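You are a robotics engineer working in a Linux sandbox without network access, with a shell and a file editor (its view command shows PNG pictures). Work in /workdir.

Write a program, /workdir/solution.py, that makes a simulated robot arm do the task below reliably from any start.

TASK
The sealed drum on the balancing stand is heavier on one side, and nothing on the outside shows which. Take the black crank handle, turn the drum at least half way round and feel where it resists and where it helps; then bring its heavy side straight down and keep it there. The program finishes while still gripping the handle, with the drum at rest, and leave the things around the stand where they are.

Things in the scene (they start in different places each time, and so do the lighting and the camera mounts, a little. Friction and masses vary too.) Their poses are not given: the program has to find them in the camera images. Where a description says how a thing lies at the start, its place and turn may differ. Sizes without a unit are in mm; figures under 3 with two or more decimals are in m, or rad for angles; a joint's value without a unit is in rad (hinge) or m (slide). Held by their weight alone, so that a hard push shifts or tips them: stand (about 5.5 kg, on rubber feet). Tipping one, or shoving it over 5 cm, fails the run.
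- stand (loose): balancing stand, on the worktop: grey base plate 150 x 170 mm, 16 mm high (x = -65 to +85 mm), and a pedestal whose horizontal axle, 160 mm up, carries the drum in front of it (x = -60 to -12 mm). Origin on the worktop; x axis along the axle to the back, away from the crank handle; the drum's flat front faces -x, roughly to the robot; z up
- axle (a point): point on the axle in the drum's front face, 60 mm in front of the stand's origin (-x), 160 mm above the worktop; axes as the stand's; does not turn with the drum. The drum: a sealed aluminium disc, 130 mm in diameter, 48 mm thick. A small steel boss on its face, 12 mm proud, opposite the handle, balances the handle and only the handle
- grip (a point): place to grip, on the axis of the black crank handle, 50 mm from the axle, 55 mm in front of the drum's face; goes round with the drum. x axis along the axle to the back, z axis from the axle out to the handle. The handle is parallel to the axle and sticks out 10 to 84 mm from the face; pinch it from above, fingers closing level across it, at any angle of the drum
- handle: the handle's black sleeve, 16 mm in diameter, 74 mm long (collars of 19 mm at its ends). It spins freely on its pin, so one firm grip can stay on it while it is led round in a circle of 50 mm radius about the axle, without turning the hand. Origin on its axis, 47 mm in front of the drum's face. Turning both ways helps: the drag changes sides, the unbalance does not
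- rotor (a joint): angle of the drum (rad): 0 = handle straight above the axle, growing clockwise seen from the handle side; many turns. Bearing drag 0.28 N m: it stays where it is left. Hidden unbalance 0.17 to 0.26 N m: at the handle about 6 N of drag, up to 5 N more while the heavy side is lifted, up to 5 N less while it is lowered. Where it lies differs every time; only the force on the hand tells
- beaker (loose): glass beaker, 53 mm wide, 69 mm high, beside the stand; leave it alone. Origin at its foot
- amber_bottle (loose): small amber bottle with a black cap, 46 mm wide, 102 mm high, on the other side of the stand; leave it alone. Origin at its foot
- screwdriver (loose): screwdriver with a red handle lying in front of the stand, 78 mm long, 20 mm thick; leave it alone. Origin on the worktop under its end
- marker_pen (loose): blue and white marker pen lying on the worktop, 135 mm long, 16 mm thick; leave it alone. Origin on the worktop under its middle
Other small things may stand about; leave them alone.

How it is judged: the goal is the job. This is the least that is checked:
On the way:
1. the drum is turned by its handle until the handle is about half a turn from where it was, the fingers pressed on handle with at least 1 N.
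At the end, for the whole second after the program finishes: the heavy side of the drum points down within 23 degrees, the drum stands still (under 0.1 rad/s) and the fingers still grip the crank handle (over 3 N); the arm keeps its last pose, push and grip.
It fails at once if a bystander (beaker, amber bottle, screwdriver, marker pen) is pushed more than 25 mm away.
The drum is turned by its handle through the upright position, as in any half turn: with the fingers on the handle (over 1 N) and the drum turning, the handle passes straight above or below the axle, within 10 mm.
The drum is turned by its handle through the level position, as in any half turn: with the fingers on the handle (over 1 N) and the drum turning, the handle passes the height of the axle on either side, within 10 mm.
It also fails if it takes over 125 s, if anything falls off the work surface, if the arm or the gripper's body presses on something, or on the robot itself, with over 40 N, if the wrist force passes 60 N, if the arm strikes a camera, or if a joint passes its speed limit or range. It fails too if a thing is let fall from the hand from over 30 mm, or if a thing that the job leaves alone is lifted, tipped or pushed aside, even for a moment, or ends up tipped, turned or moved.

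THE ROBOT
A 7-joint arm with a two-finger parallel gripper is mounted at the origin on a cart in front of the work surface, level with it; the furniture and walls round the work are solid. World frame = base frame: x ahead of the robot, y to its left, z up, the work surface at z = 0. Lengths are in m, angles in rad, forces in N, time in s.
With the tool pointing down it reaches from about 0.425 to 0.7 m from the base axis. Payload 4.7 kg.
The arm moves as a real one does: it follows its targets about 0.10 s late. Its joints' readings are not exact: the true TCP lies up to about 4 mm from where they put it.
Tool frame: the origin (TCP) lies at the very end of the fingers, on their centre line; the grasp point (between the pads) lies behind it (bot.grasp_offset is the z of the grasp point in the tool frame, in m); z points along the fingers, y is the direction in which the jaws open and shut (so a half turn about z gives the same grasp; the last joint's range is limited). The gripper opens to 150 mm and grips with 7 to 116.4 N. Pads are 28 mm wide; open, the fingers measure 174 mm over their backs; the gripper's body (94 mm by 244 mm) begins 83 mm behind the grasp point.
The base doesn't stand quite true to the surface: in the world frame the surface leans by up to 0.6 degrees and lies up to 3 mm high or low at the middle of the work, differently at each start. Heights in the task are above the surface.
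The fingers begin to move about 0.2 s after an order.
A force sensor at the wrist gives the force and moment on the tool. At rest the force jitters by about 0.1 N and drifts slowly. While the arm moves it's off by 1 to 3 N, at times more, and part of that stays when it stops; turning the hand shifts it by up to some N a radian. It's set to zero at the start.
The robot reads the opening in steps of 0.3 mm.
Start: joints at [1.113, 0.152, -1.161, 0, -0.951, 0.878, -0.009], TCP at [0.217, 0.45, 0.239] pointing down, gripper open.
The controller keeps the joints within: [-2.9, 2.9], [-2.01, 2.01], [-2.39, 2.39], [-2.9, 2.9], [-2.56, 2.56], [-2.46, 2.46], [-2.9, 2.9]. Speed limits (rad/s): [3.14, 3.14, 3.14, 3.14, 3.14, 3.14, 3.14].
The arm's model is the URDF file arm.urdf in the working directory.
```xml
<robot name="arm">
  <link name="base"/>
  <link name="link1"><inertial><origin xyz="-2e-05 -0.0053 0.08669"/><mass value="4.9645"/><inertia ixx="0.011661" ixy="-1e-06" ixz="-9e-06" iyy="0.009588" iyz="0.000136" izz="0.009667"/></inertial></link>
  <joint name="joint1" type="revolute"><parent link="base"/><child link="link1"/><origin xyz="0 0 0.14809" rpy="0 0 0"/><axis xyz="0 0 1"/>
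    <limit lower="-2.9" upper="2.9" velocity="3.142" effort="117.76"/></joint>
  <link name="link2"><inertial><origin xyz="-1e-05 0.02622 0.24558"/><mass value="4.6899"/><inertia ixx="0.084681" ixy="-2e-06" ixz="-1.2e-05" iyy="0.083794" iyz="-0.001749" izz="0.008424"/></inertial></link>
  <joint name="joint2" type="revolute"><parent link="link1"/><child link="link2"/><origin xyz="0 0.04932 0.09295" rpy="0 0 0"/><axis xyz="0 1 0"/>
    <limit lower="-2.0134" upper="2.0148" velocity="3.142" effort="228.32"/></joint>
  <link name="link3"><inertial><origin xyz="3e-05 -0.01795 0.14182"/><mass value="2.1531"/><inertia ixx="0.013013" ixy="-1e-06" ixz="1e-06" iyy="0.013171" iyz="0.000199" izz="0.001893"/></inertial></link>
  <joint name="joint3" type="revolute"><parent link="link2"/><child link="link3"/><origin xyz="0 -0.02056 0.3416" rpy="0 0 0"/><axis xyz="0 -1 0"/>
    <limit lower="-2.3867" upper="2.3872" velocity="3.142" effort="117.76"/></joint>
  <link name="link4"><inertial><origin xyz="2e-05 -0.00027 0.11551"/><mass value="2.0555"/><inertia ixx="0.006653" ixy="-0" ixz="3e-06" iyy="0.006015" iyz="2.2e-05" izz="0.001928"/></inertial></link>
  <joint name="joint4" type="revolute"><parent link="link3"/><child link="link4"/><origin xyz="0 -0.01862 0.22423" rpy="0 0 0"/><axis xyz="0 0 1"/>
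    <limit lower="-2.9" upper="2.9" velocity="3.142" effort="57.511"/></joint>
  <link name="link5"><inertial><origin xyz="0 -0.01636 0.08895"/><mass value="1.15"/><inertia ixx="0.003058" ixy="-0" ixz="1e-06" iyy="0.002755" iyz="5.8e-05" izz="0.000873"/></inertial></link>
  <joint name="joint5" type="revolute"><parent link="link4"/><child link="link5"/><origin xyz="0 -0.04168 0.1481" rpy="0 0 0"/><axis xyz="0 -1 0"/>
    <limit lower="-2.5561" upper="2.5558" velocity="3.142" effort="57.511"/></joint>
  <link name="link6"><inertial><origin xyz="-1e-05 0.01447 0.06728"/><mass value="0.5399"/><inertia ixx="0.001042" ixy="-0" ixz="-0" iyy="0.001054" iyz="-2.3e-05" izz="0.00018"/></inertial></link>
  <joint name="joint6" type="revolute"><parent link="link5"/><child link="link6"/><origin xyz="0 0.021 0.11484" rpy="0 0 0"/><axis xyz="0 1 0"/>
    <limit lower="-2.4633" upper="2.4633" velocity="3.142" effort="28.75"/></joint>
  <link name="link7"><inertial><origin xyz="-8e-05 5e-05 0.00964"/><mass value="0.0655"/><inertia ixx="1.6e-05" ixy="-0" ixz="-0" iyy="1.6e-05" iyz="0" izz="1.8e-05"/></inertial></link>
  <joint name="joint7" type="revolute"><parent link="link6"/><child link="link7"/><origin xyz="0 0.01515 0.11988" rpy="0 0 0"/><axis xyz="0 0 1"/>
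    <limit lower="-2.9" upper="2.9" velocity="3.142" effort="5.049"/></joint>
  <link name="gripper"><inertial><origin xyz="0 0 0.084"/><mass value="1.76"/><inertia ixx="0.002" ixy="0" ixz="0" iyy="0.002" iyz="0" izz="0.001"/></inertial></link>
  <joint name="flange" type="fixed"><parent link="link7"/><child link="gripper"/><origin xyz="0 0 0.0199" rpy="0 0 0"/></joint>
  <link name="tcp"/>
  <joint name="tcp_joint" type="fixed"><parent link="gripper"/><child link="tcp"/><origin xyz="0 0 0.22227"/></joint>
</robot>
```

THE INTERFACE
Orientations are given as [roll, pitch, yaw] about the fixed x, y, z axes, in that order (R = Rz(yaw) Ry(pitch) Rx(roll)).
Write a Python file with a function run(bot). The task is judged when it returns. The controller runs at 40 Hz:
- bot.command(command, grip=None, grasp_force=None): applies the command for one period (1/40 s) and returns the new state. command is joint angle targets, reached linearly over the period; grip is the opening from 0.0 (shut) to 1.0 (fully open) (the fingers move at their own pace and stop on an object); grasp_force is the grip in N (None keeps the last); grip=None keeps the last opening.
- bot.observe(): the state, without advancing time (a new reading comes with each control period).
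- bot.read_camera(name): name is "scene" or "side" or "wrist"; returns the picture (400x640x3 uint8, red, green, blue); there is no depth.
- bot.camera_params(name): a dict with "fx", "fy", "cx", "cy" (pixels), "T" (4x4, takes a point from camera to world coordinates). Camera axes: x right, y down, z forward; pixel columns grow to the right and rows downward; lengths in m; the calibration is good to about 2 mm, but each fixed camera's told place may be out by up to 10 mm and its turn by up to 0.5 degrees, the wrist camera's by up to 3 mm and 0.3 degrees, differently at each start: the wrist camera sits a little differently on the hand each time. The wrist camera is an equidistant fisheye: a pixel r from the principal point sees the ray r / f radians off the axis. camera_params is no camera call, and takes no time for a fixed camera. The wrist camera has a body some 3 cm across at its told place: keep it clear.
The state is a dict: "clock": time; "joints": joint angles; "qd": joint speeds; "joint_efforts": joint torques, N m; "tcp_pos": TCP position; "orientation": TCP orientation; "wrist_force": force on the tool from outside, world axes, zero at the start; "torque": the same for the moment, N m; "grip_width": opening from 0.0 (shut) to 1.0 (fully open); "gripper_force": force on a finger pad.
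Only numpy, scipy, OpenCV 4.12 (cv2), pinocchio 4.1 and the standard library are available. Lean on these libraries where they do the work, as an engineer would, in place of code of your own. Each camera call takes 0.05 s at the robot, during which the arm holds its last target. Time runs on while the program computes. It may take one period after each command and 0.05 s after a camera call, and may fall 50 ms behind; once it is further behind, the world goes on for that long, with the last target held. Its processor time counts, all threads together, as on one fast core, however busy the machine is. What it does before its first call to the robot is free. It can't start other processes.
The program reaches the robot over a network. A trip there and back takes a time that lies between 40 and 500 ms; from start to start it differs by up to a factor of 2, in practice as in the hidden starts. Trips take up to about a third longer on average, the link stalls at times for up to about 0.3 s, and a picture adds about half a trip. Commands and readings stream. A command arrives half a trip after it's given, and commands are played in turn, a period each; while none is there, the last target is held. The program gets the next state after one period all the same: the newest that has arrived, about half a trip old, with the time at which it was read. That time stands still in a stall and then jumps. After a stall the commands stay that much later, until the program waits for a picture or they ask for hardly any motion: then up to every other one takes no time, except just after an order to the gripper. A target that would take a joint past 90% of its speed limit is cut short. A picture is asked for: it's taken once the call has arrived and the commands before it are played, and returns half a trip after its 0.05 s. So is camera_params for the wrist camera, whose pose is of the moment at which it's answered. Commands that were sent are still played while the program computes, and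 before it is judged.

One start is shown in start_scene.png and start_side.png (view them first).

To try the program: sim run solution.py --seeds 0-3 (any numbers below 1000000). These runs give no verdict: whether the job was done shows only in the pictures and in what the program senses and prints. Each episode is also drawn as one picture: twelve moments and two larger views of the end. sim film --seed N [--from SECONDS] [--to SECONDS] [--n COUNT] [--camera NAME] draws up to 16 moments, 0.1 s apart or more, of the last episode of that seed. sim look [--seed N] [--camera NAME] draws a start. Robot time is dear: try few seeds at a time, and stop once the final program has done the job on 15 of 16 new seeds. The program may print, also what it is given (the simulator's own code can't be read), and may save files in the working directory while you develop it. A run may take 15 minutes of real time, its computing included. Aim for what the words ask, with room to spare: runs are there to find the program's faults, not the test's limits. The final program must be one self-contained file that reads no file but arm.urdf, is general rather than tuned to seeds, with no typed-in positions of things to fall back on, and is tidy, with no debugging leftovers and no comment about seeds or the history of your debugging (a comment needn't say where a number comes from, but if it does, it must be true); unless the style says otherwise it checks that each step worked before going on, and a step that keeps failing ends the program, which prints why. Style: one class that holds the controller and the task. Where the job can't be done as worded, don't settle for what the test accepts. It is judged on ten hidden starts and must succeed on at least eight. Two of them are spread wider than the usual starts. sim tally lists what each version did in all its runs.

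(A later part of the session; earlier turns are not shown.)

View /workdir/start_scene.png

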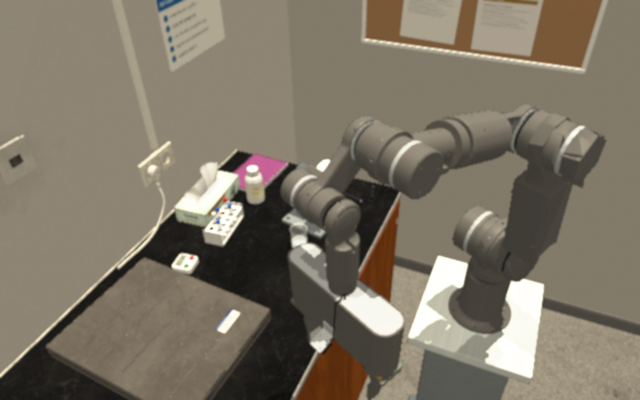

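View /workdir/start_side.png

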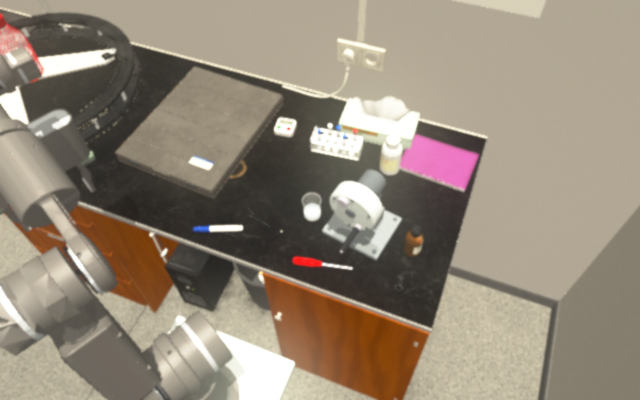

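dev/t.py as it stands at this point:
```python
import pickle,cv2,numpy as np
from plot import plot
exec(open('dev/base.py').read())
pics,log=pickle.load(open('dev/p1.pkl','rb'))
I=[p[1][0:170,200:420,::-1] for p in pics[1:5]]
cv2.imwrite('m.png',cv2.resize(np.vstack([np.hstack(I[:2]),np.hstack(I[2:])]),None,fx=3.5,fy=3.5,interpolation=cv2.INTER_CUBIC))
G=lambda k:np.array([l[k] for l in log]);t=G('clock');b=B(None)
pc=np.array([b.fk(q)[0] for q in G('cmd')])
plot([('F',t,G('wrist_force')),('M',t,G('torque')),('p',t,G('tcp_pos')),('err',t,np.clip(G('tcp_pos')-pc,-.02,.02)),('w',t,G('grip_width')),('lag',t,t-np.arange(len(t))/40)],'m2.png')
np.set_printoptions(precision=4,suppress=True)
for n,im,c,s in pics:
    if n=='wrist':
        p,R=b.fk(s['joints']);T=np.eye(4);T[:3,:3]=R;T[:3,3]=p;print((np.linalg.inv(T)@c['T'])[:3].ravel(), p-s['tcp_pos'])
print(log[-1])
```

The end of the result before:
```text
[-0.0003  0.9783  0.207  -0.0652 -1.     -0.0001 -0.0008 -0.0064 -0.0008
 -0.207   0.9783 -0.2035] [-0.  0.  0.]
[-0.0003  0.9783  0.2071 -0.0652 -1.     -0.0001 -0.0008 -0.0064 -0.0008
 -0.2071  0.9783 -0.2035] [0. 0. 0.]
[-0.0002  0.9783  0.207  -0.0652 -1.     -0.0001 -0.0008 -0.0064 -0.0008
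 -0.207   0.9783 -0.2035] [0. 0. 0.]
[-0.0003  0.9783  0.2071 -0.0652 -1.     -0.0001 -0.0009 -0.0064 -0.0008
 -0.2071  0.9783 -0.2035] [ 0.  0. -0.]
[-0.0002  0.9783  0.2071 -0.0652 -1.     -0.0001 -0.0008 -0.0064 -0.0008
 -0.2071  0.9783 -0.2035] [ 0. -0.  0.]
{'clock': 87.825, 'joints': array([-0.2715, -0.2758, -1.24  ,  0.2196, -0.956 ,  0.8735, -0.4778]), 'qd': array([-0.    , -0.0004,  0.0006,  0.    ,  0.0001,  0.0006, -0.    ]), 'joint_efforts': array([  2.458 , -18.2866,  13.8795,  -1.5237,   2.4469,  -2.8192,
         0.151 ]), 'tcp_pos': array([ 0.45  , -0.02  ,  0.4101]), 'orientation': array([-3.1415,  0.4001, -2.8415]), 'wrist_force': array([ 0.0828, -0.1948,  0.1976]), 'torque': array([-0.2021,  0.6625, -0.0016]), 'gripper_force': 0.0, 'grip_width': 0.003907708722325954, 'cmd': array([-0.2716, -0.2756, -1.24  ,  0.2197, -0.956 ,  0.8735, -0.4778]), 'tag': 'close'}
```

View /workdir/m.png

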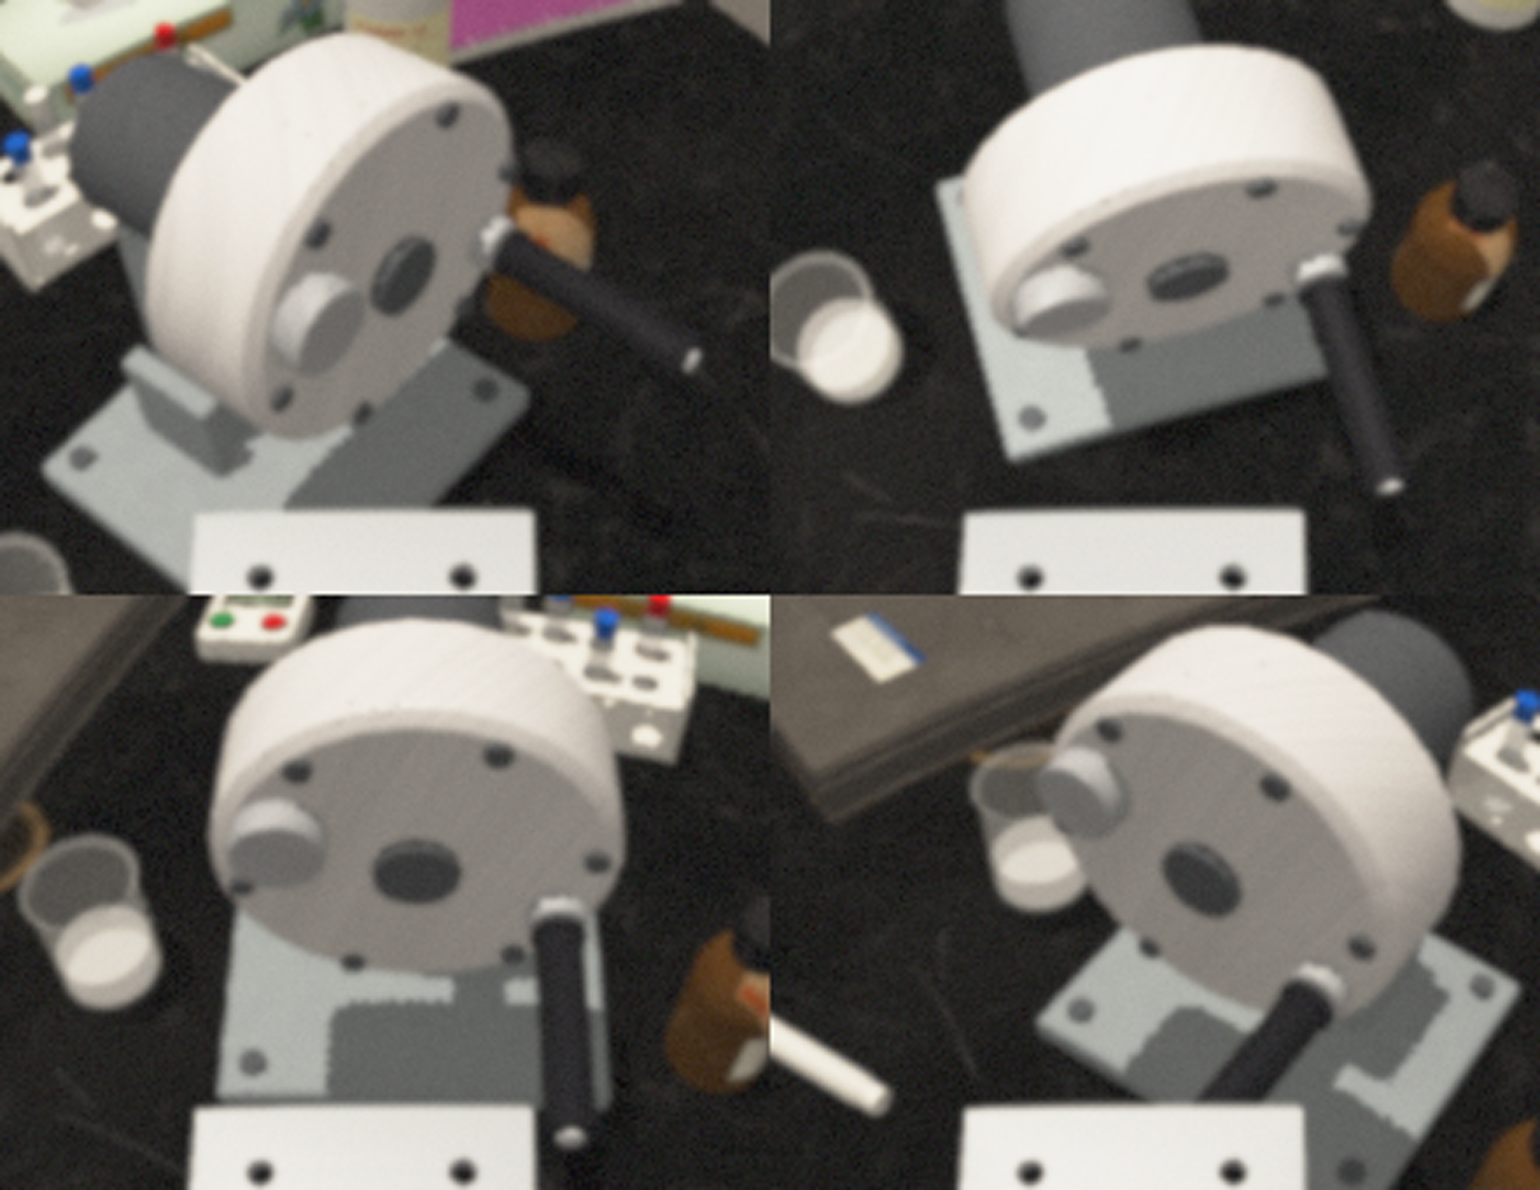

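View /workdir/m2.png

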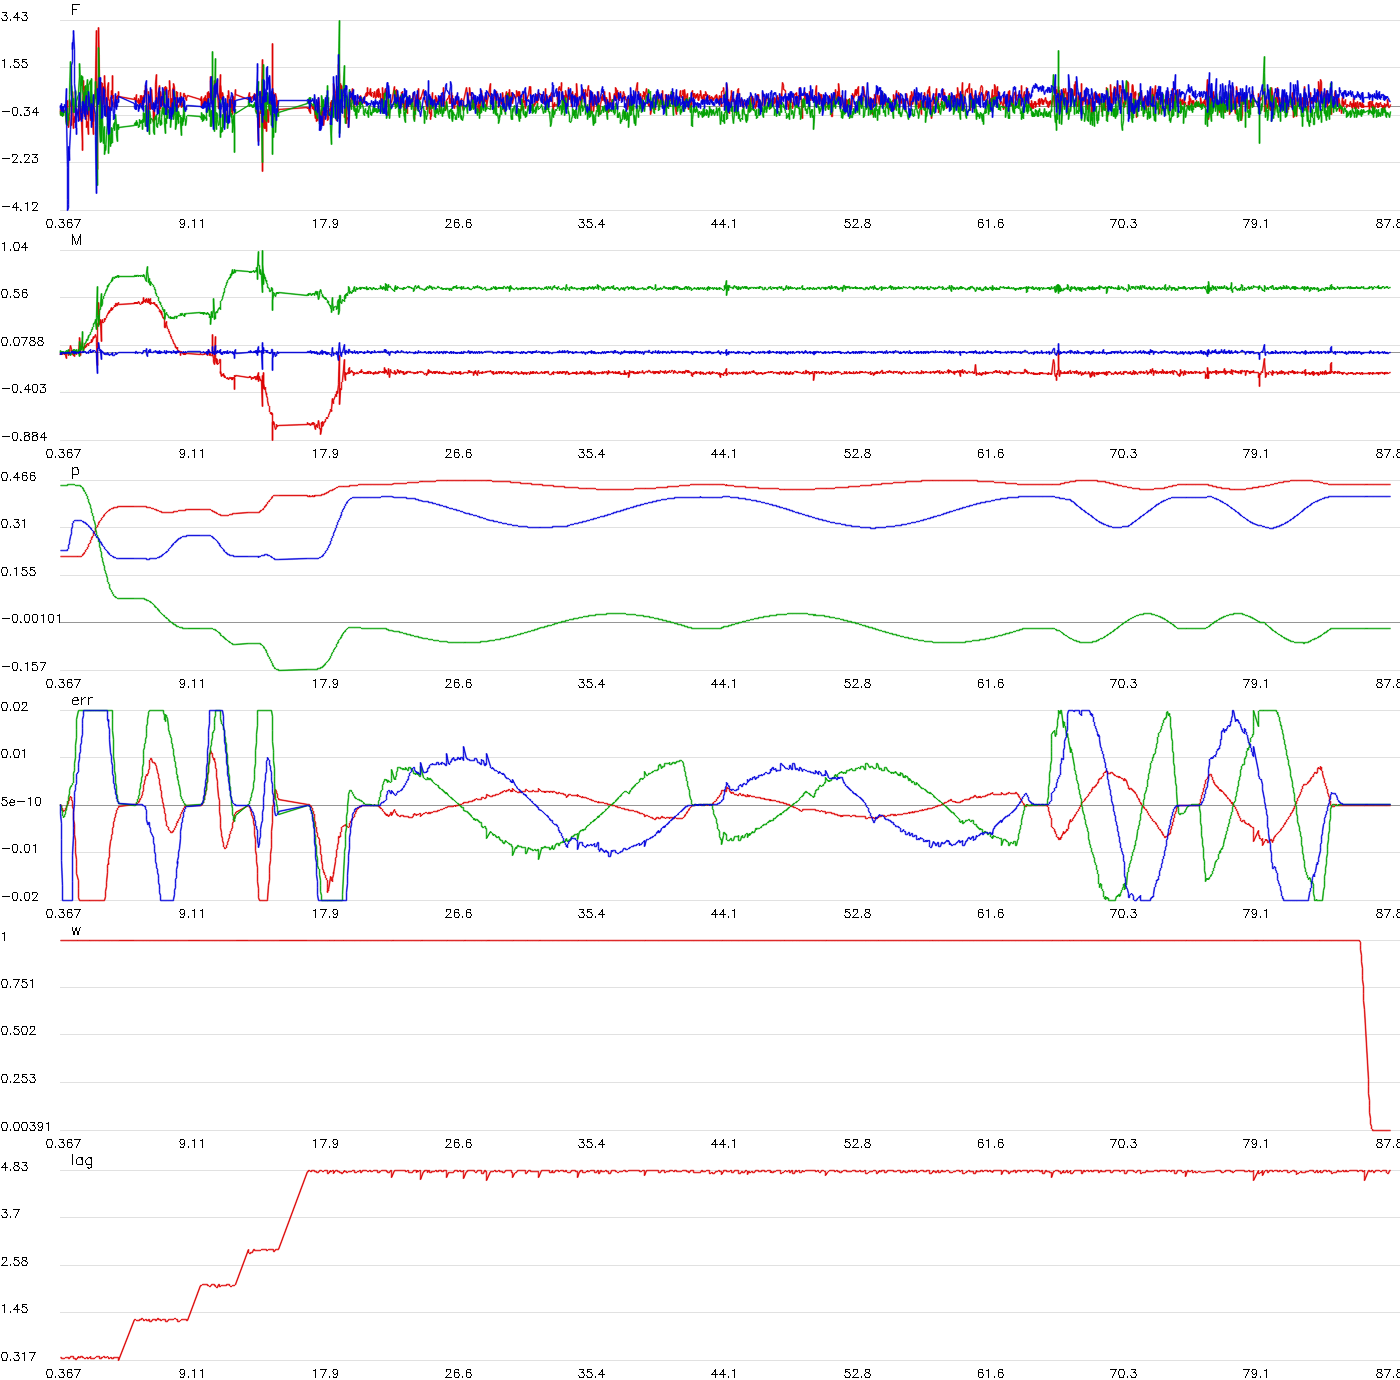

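```bash
cd /workdir; cat > dev/t.py <<'E'
import pickle,cv2,numpy as np
from scipy.optimize import least_squares
from scipy.spatial.transform import Rotation as Rot
np.set_printoptions(precision=4,suppress=True)
pics,log=pickle.load(open('dev/p1.pkl','rb'))
V=pics[1:5]
def proj(c,P):
    X=(P-c['T'][:3,3])@c['T'][:3,:3]; r=np.hypot(X[...,0],X[...,1]); k=np.arctan2(r,X[...,2])/r
    return np.stack([c['fx']*k*X[...,0]+c['cx'],c['fy']*k*X[...,1]+c['cy']],-1)
F={'hub':[(404,277),(1188,279),(417,873),(1201,881)],'tip':[(692,360),(1390,486),(570,1137),None],
'b1':[(447,115),(1261,187),(498,755),(1276,787)],'b2':[(318,234),(1075,246),(297,770),(1109,731)],'b3':[(281,398),None,(241,887),None],'b4':[(362,413),(1129,345),(353,962),(1149,947)],'b5':[(464,305),(1273,300),(513,955),None],'b6':[(507,174),(1349,229),(597,862),(1361,947)],
'boss':[(326,330),(1063,313),(277,858),(1080,807)],'pFL':[None,(1031,418),(252,1062),(1079,1010)],'pFR':[(486,389),None,None,(1351,1171)],'pBL':[(82,458),None,None,None]}
O=[(0,0),(770,0),(0,595),(770,595)];P={}
for k,v in F.items():
    ob=[(i,(np.array(u)-O[i]+.5)/3.5-.5+[200,0]) for i,u in enumerate(v) if u]
    if len(ob)<2: continue
    r=least_squares(lambda p:np.concatenate([proj(V[i][2],p)-u for i,u in ob]),[.5,0,.15]);P[k]=r.x;print(k,r.x,abs(r.fun).max())
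B=np.array([P['b%d'%i] for i in range(1,7)]);c=B.mean(0);n=np.linalg.svd(B-c)[2][2];n*=np.sign(n[0]);print(c,n);yaw=np.arctan2(n[1],n[0]);R=Rot.from_euler('z',yaw).as_matrix()
for k,p in P.items():
    l=(p-c)@R;print(k,l,np.hypot(l[1],l[2]).round(4),np.degrees(np.arctan2(-l[1],l[2])).round(1))
A=c+R[:,0]*.002
out=[]
a=np.linspace(0,2*np.pi,60)
for n,im,cam,s in V:
    im=cv2.resize(im[0:170,200:420,::-1],None,fx=3.5,fy=3.5,interpolation=cv2.INTER_CUBIC)
    def dr(L,col):
        for u in (proj(cam,A+np.array(L)@R.T)-[200,0]+.5)*3.5-.5: cv2.circle(im,tuple(np.round(u).astype(int)),1,col,-1)
    for x,r,col in [(0,.062,(0,0,255)),(.003,.065,(0,255,0)),(.045,.065,(255,0,0)),(-.003,.013,(0,255,255))]: dr(np.c_[x+0*a,r*np.sin(a),r*np.cos(a)],col)
    K=np.array([[-.005,-.085],[.145,-.085],[.145,.085],[-.005,.085]])
    for z,col in((-.144,(0,0,255)),(-.16,(0,255,0))):
        for i in range(4): L=np.linspace(K[i-1],K[i],25);dr(np.c_[L,z+0*L[:,0]],col)
    out.append(im)
cv2.imwrite('m.png',np.vstack([np.hstack(out[:2]),np.hstack(out[2:])]))
E
python dev/t.py; for s in $(seq 6 23); do sim look --seed $s --camera side; done | tail -1
```

View /workdir/m.png

```text
hub [ 0.526  -0.0235  0.1614] 1.5036216582828388
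tip [ 0.459  -0.0898  0.1448] 1.0441824696617914
b1 [ 0.5343 -0.0445  0.2122] 1.7441872096007955
b2 [0.5179 0.0086 0.2063] 1.4265957445405206
b3 [0.5091 0.0306 0.1571] 0.03863946198053725
b4 [ 0.5203 -0.0015  0.1112] 1.4292042676665346
b5 [ 0.5337 -0.0542  0.12  ] 0.4385836483285743
b6 [ 0.5433 -0.076   0.167 ] 1.590242853676159
boss [0.5084 0.0143 0.1772] 1.6483757801601087
pFL [0.5163 0.0485 0.0225] 0.8530110856564761
pFR [ 0.5571 -0.0857  0.021 ] 0.5382910633786935
[ 0.5264 -0.0228  0.1623] [ 0.9559  0.2928 -0.0211]
hub [-0.0006 -0.0005 -0.0009] 0.0011 151.6
tip [-0.0841 -0.0443 -0.0175] 0.0476 111.5
b1 [ 0.0012 -0.023   0.0499] 0.055 24.8
b2 [0.001  0.0325 0.044 ] 0.0547 -36.5
b3 [-0.001   0.0562 -0.0052] 0.0565 -95.3
b4 [ 0.0004  0.0222 -0.0511] 0.0557 -156.5
b5 [-0.0022 -0.0321 -0.0423] 0.0531 142.8
b6 [ 0.0006 -0.0558  0.0047] 0.056 85.2
boss [-0.0064  0.0408  0.0149] 0.0434 -70.0
pFL [ 0.0112  0.0712 -0.1398] 0.1569 -153.0
pFR [ 0.0109 -0.0691 -0.1413] 0.1573 154.0
picture: /workdir/pics/look_26.png
```

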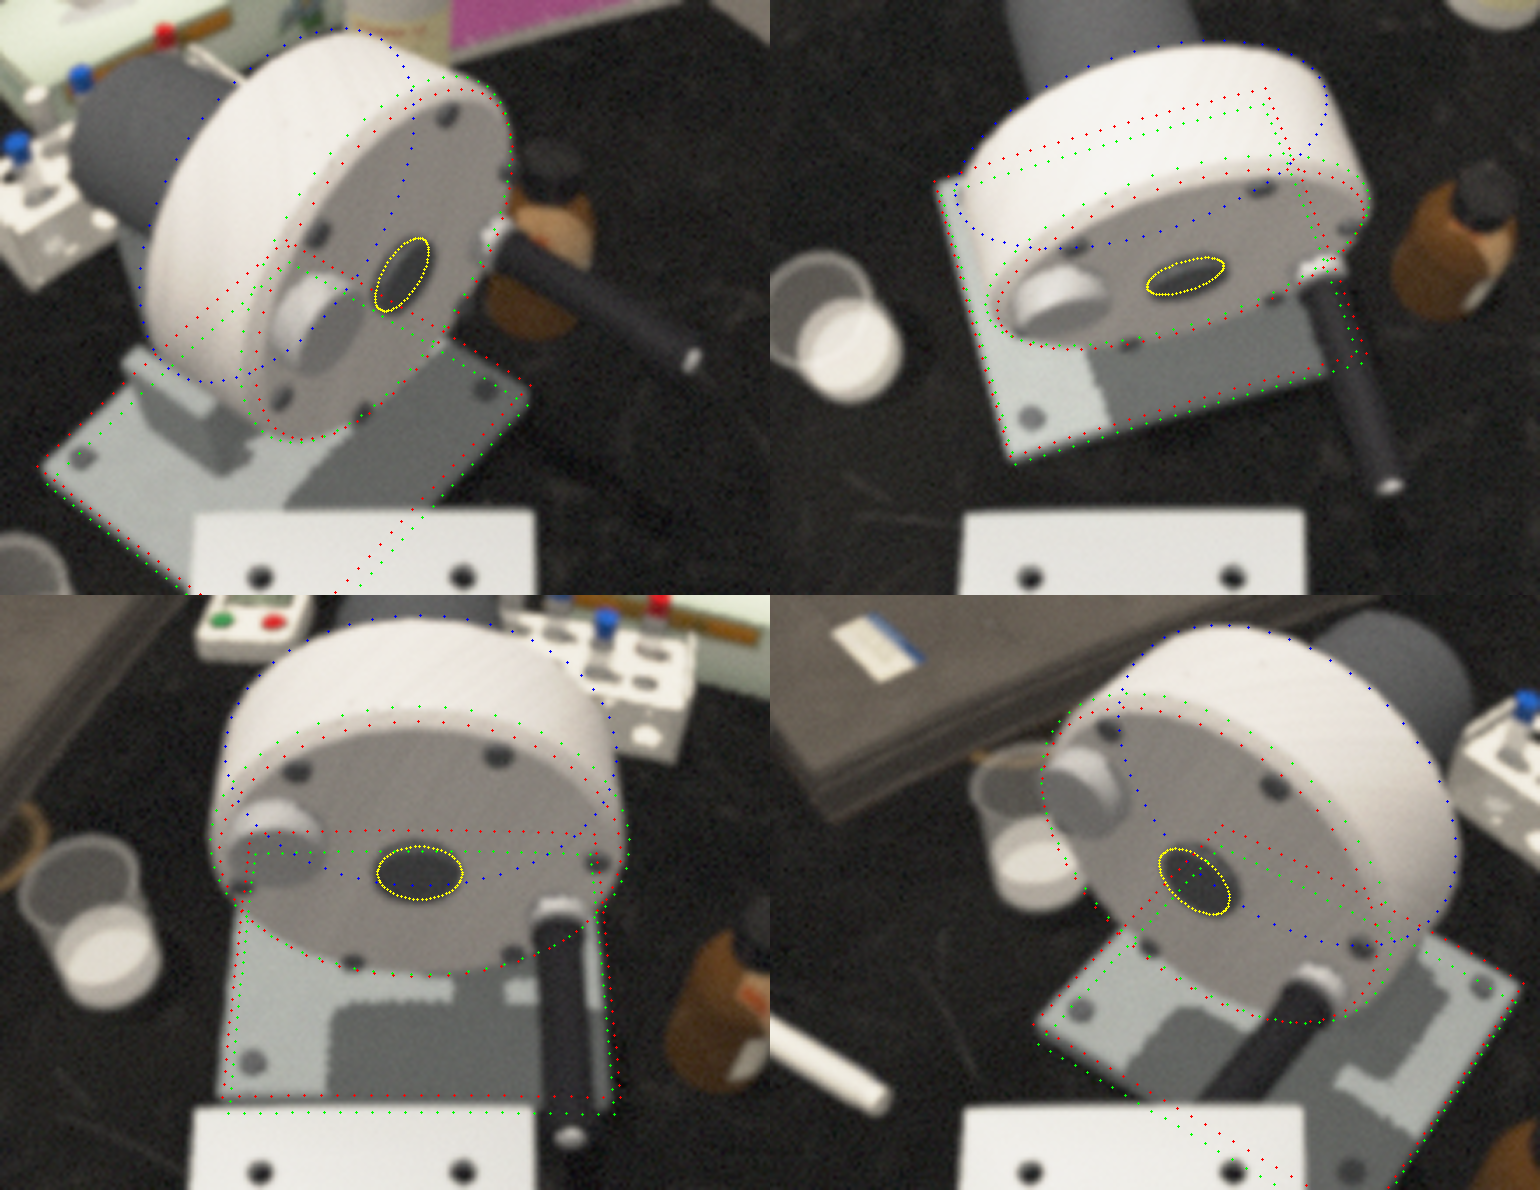

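```bash
cd /workdir; cat > dev/head.py <<'E'
"""Find the heavy side of a balancing drum by feel and bring it to the bottom.

The stand is located by matching its outline in the side camera and then in three
wrist views.  The handle is pinched from above and led round once each way, giving
way to any force that does not turn the drum.  The force along the circle is split
into bearing drag and unbalance, and the drum is turned to put the unbalance down.
"""
import cv2
import numpy as np
import pinocchio as pin
from scipy.ndimage import map_coordinates
from scipy.spatial.transform import Rotation

DT = 1 / 40
EX, EY, EZ = np.eye(3)

# The stand, in the axle's frame (m).  Its pose is (x, y, z, yaw, drum angle).
AXLE_HEIGHT = 0.160
DRUM_RADIUS, DRUM_THICKNESS, DRUM_CHAMFER = 0.065, 0.048, 0.004
HUB_RADIUS, BOLT_CIRCLE, BOLT_RADIUS = 0.0135, 0.055, 0.0035
PLATE_CORNERS = np.array([[-0.005, -0.085], [0.145, -0.085], [0.145, 0.085], [-0.005, 0.085]])
PLATE_HEIGHT = 0.016
CRANK_RADIUS, HANDLE_RADIUS = 0.050, 0.008
GRIP_DEPTH = 0.057

E
cat > dev/vision.py <<'E'
    # ------------------------------------------------------------------ seeing

    def take_picture(self, name):
        image = self.bot.read_camera(name)
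        return self.make_view(name, image, self.bot.camera_params(name))

    @staticmethod
    def make_view(name, image, params):
        """Camera parameters plus log brightness, with NaN where the hand hides the scene."""
        grey = cv2.cvtColor(image, cv2.COLOR_RGB2GRAY).astype(np.float32)
        level = np.log(cv2.GaussianBlur(grey, (0, 0), 0.7) + 40)
        if name == "wrist":
            level[205:] = np.nan
            level[136:, 238:372] = np.nan
        return dict(params, level=level, fisheye=name == "wrist", eye=params["T"][:3, 3])

    @staticmethod
    def project(view, points):
        x, y, z = np.moveaxis((points - view["eye"]) @ view["T"][:3, :3], -1, 0)
        if view["fisheye"]:
            r = np.hypot(x, y) + 1e-12
            scale = np.arctan2(r, z) / r
        else:
            scale = 1 / z
        return view["fx"] * scale * x + view["cx"], view["fy"] * scale * y + view["cy"]

    def brightness(self, view, points):
        u, v = self.project(view, points)
        return map_coordinates(view["level"], [v, u], order=1, cval=np.nan)

    @staticmethod
    def stand_axes(pose):
        return pin.utils.rotate("z", pose[3])

    @staticmethod
    def spoke(angle):
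        """Unit vector from the axle outwards at a drum angle, in the axle's frame."""
        return np.stack([0 * angle, -np.sin(angle), np.cos(angle)], axis=-1)

    def outline(self, view, pose, stand=True, crank=False):
        """Visible model edges: world points, outward normals across the line of sight,
        polarity (+1 brighter inside, -1 darker inside) and whether they turn with the drum."""
        axes = self.stand_axes(pose)
        eye = (view["eye"] - pose[:3]) @ axes
        edges = []

        def add(points, along, outward, polarity, turns=False):
            normal = np.cross(along, points - eye)
            normal /= np.linalg.norm(normal, axis=1, keepdims=True)
            normal *= np.sign(np.sum(normal * outward, axis=1, keepdims=True))
            edges.append(np.c_[points, normal, np.tile([polarity, turns], (len(points), 1))])

        def add_ring(centre, radius, spokes, polarity, turns=False):
            add(centre + radius * spokes, np.cross(EX, spokes), spokes, polarity, turns)

        def add_flanks(centre, radius, depths, polarity, turns=False):
            offset = eye - centre
            facing = np.arctan2(-offset[1], offset[2])
            spread = np.arccos(min(1.0, radius / np.hypot(offset[1], offset[2])))
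            for side in self.spoke(facing + np.array([-spread, spread])):
                add(centre + radius * side + np.outer(depths, EX), EX, side, polarity, turns)

        def spokes(count):
            return self.spoke(np.arange(count) * 2 * np.pi / count)

        if stand:
            ring = spokes(48)
            wall_seen = ring @ eye > DRUM_RADIUS
            face_radius = DRUM_RADIUS - DRUM_CHAMFER
            add_ring(0 * EX, face_radius + 0.001, ring[~wall_seen], 1)
            add_ring(0 * EX, face_radius, ring[wall_seen][::2], -1)
            add_ring((DRUM_THICKNESS - DRUM_CHAMFER) * EX, DRUM_RADIUS, ring[wall_seen], 1)
            add_flanks(0 * EX, DRUM_RADIUS, np.linspace(0.008, 0.040, 5), 1)
            add_ring(-0.002 * EX, HUB_RADIUS, spokes(12), -1)
            for start, end in zip(PLATE_CORNERS, np.roll(PLATE_CORNERS, -1, axis=0)):
                along = np.r_[end - start, 0]
                outward = np.cross(along, EZ)
                side_seen = outward[:2] @ (eye[:2] - start) > 0
                height = PLATE_HEIGHT / 2 if side_seen else PLATE_HEIGHT
                points = np.r_[start, height - AXLE_HEIGHT] + np.outer(np.linspace(0.04, 0.96, 14), along)
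                add(points[~self.behind_stand(points, eye)], along, outward, 1)
        if crank:
            add_flanks(CRANK_RADIUS * self.spoke(pose[4]), HANDLE_RADIUS,
                       -np.linspace(0.014, 0.078, 14), -1, True)
            for bolt in self.spoke(pose[4] + np.radians(np.arange(30, 360, 60))):
                add_ring(BOLT_CIRCLE * bolt - 0.001 * EX, BOLT_RADIUS, spokes(6), -1, True)
        edges = np.vstack(edges)
        return pose[:3] + edges[:, :3] @ axes.T, edges[:, 3:6] @ axes.T, edges[:, 6], edges[:, 7]

    @staticmethod
    def behind_stand(points, eye):
        """Whether the drum or its pedestal lies between the eye and each point."""
        rays = eye - points
        rays /= np.linalg.norm(rays, axis=1, keepdims=True)
        x, y, z = np.moveaxis(points + np.linspace(0, 0.4, 80)[:, None, None] * rays, -1, 0)
        drum = (x > 0) & (x < DRUM_THICKNESS) & (np.hypot(y, z) < DRUM_RADIUS + 0.003)
        pedestal = (x > DRUM_THICKNESS) & (x < 0.125) & (abs(y) < 0.045) & (z < 0.04)
        return (drum | pedestal).any(axis=0)

    def edge_score(self, view, edges, reach, shifts=np.zeros((1, 3))):
        """Mean contrast (-1 to 1) across the edges, for each shift of the model."""
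        points, normals, polarity, _ = edges
        points = points + shifts[:, None]
        step = self.brightness(view, points - reach * normals) - self.brightness(view, points + reach * normals)
        return np.nan_to_num(np.tanh(polarity * step / 0.3)).mean(axis=1)

    def search_stand(self, views, xs, ys, yaws, reach):
        """Best outline match on a grid of places; returns the pose and its score."""
        places = np.stack(np.meshgrid(xs, ys, AXLE_HEIGHT), axis=-1).reshape(-1, 3)
        middle = places.mean(axis=0)
        scores = np.array([
            np.mean([self.edge_score(view, self.outline(view, np.r_[middle, yaw, 0]), reach, places - middle)
                     for view in views], axis=0)
            for yaw in yaws])
        i, j = np.unravel_index(scores.argmax(), scores.shape)
        return np.r_[places[j], yaws[i], 0], scores[i, j]

    def search_near(self, views, pose, span, reach):
        grid = np.linspace(-1, 1, 17)
        return self.search_stand(views, pose[0] + span * grid, pose[1] + span * grid,
                                 pose[3] + 0.24 * grid[::2], reach)

    def search_worktop(self, view):
        """Look for the stand everywhere the arm could work on it."""
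        pose, _ = self.search_stand([view], np.arange(0.38, 0.78, 0.01), np.arange(-0.42, 0.36, 0.01),
                                    np.linspace(-0.8, 0.8, 9), 0.008)
        return self.search_near([view], pose, 0.02, 0.005)

    def search_handle(self, views, pose):
        """Drum angle at which handle and bolts fit best, and its lead over any other angle."""
        angles = np.radians(np.arange(-180, 180, 3))
        shaft = -np.outer(np.linspace(0.014, 0.075, 12), EX)
        shafts = pose[:3] + (CRANK_RADIUS * self.spoke(angles)[:, None] + shaft) @ self.stand_axes(pose).T
        levels = np.hstack([self.brightness(view, shafts) for view in views])
        scores = -np.nanmean(levels, axis=1)
        for i, angle in enumerate(angles):
            scores[i] += np.mean([
                self.edge_score(view, self.outline(view, np.r_[pose[:4], angle], False, True), 0.0025)
                for view in views])
        best = scores.argmax()
        others = abs(self.wrap(angles - angles[best])) > 0.5
        return angles[best], scores[best] - scores[others].max()

    def fit_edges(self, views, pose, reaches, crank):
        """Pull the model onto the nearest image edges; returns the pose and the share that fit.
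        Each view may shift a little, as the camera's told pose is not exact."""
        pose, shifts = pose.copy(), np.zeros((len(views), 3))
        for reach in reaches:
            offsets = np.arange(-reach, reach + 1e-6, 0.00025)
            rows, gaps, weights = [], [], []
            for i, view in enumerate(views):
                points, normals, polarity, turns = self.outline(view, pose, crank=crank)
                profile = self.brightness(view, (points + shifts[i])[:, None] + offsets[:, None] * normals[:, None])
                seen = np.isfinite(profile).all(axis=1)
                slope = -polarity[:, None] * np.gradient(np.exp(np.nan_to_num(profile)), axis=1)
                lever = points - pose[:3]
                jacobian = np.zeros((len(points), 5 + shifts.size))
                jacobian[:, :3] = jacobian[:, 5 + 3 * i:8 + 3 * i] = normals
                jacobian[:, 3] = np.cross(lever, normals) @ EZ
                jacobian[:, 4] = turns * (np.cross(lever, normals) @ self.stand_axes(pose)[:, 0])
                rows.append(jacobian[seen])
                gaps.append(offsets[slope.argmax(axis=1)][seen])
                weights.append(np.clip(slope.max(axis=1) / 2, 0, 1)[seen])
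            rows, gaps, weights = np.vstack(rows), np.concatenate(gaps), np.concatenate(weights)
            prior = np.diag(np.r_[1e-3, 1e-3, 0.5, 1e-3, 1e-3, np.ones(shifts.size)])
            prior_gap = np.r_[0, 0, AXLE_HEIGHT - pose[2], 0, 0, -shifts.ravel()]
            step = np.zeros(len(prior))
            for _ in range(4):
                w = np.sqrt(weights / (1 + ((gaps - rows @ step) / (0.3 * reach)) ** 2))
                step = np.linalg.lstsq(np.vstack([w[:, None] * rows, prior]),
                                       np.r_[w * gaps, prior @ prior_gap], rcond=None)[0]
            pose += step[:5]
            shifts += step[5:].reshape(-1, 3)
        return pose, np.mean((abs(gaps - rows @ step) < 0.0015) & (weights > 0.5))

    def measure_stand(self, views, guess):
        """Pose of stand and drum from wrist views, the share of edges that fit, the handle's lead."""
        pose, _ = self.search_near(views, guess, 0.032, 0.004)
        pose, _ = self.fit_edges(views, pose, [0.006, 0.005, 0.004, 0.003], crank=False)
        pose[4], lead = self.search_handle(views, pose)
        pose, share = self.fit_edges(views, pose, [0.004, 0.003, 0.003, 0.003], crank=True)
        return pose, share, lead

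    @staticmethod
    def wrap(angle):
        return (angle + np.pi) % (2 * np.pi) - np.pi

E
cat > dev/t.py <<'E'
import pickle,time
exec(open('dev/head.py').read()+'class V:\n'+open('dev/vision.py').read())
np.set_printoptions(precision=4,suppress=True)
pics,log=pickle.load(open('dev/p1.pkl','rb'));v=V()
def draw(im,view,pose,box,k,crank):
    x,y,w,h=box; im=cv2.resize(im[y:y+h,x:x+w,::-1],None,fx=k,fy=k,interpolation=cv2.INTER_CUBIC)
    for a,b in zip(*v.project(view,v.outline(view,pose,crank=crank)[0])): cv2.circle(im,(round((a-x+.5)*k-.5),round((b-y+.5)*k-.5)),1,(0,0,255),-1)
    return im
out=[]
for i in list(range(1,7))+list(range(9,27)):
    im=cv2.imread(f'pics/look_{i}.png')[...,::-1].copy();view=v.make_view('side',im,pics[0][2]);t=time.process_time()
    p,s=v.search_worktop(view);print(i,p,s,time.process_time()-t)
    if i==1:g=p
    out.append(draw(im,view,p,(250,110,170,160),1.5,False))
cv2.imwrite('m.png',np.vstack([np.hstack(out[i:i+6]) for i in range(0,24,6)]))
W=[v.make_view(*p[:3]) for p in pics[1:5]]
for ws in ([W[0]],[W[1]],[W[2]],[W[3]],W):
    t=time.process_time();r=v.measure_stand(ws,g);print(r,time.process_time()-t)
out=[draw(p[1],w,r[0],(200,0,220,170),3.5,True) for p,w in zip(pics[1:5],W)]
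cv2.imwrite('m2.png',np.vstack([np.hstack(out[:2]),np.hstack(out[2:])]))
E
OMP_NUM_THREADS=1 python dev/t.py
```

View /workdir/m.png

View /workdir/m2.png

```text
1 [ 0.5225 -0.02    0.16    0.34    0.    ] 0.709554297320918 0.603837655
2 [ 0.565  -0.0125  0.16   -0.08    0.    ] 0.7571472428163492 0.5791181170000002
3 [ 0.535  -0.1675  0.16   -0.26    0.    ] 0.6463629875421278 0.560152008
4 [ 0.505 -0.095  0.16  -0.26   0.   ] 0.755027309044873 0.565678068
5 [ 0.5425 -0.09    0.16    0.14    0.    ] 0.5784949198941348 0.5775922000000002
6 [ 0.4925 -0.1     0.16    0.      0.    ] 0.7739166914672156 0.6018426210000003
9 [ 0.545 -0.24   0.16   0.06   0.   ] 0.6766698382790161 0.6249333690000007
10 [ 0.5575 -0.01    0.16   -0.4     0.    ] 0.6760834793421723 0.6071982550000001
11 [ 0.5475 -0.0325  0.16    0.26    0.    ] 0.6940021744040904 0.7502097369999996
12 [ 0.465 -0.24   0.16  -0.4    0.   ] 0.6008610540414626 0.8105350299999996
13 [ 0.52 -0.21  0.16 -0.26  0.  ] 0.6934538988502211 0.8268380299999993
14 [ 0.4425 -0.135   0.16   -0.52    0.    ] 0.6201529507834213 0.8106047979999991
15 [ 0.48   -0.0825  0.16   -0.08    0.    ] 0.7458078135215798 0.8533864939999987
16 [ 0.55    0.0075  0.16   -0.06    0.    ] 0.7469616862931705 0.852469172000001
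17 [ 0.43  -0.225  0.16   0.34   0.   ] 0.7089806994862918 0.8519404039999987
18 [ 0.475  0.045  0.16  -0.34   0.   ] 0.6349818912651727 0.8258768070000002
19 [ 0.5475 -0.0375  0.16   -0.08    0.    ] 0.6479366617531076 0.8283174330000005
20 [ 0.5475 -0.0875  0.16   -0.14    0.    ] 0.7418792059685012 0.8481878319999989
21 [ 0.565 -0.04   0.16  -0.28   0.   ] 0.7025588349143745 0.8048621550000004
22 [ 0.575  -0.0375  0.16    0.      0.    ] 0.7700234469141286 0.7979657939999996
23 [ 0.5275 -0.13    0.16   -0.2     0.    ] 0.5657980259275089 0.6170553610000002
24 [ 0.555  -0.0325  0.16   -0.08    0.    ] 0.7037945178295789 0.5981392339999978
25 [ 0.5175 -0.095   0.16    0.2     0.    ] 0.6468262469360883 0.5947639200000019
26 [ 0.5    -0.1325  0.16   -0.46    0.    ] 0.7146610733890433 0.7736520159999998
(array([ 0.5271, -0.0226,  0.1609,  0.2909,  0.9358]), np.float64(0.6111111111111112), np.float32(0.15588927)) 0.23581831099999917
(array([ 0.5262, -0.0229,  0.1633,  0.2977,  1.3081]), np.float64(0.4350282485875706), np.float32(0.013559341)) 0.1719646190000006
(array([ 0.5278, -0.0212,  0.1607,  0.3109,  1.996 ]), np.float64(0.7142857142857143), np.float32(0.6943433)) 0.1822111580000012
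(array([ 0.5291, -0.0235,  0.1618,  0.3162, -2.2029]), np.float64(0.5416666666666666), np.float32(0.025675535)) 0.21140902100000147
(array([ 0.5272, -0.0226,  0.1623,  0.3001,  1.9871]), np.float64(0.6242236024844721), np.float32(0.32615662)) 0.6764541820000005
```

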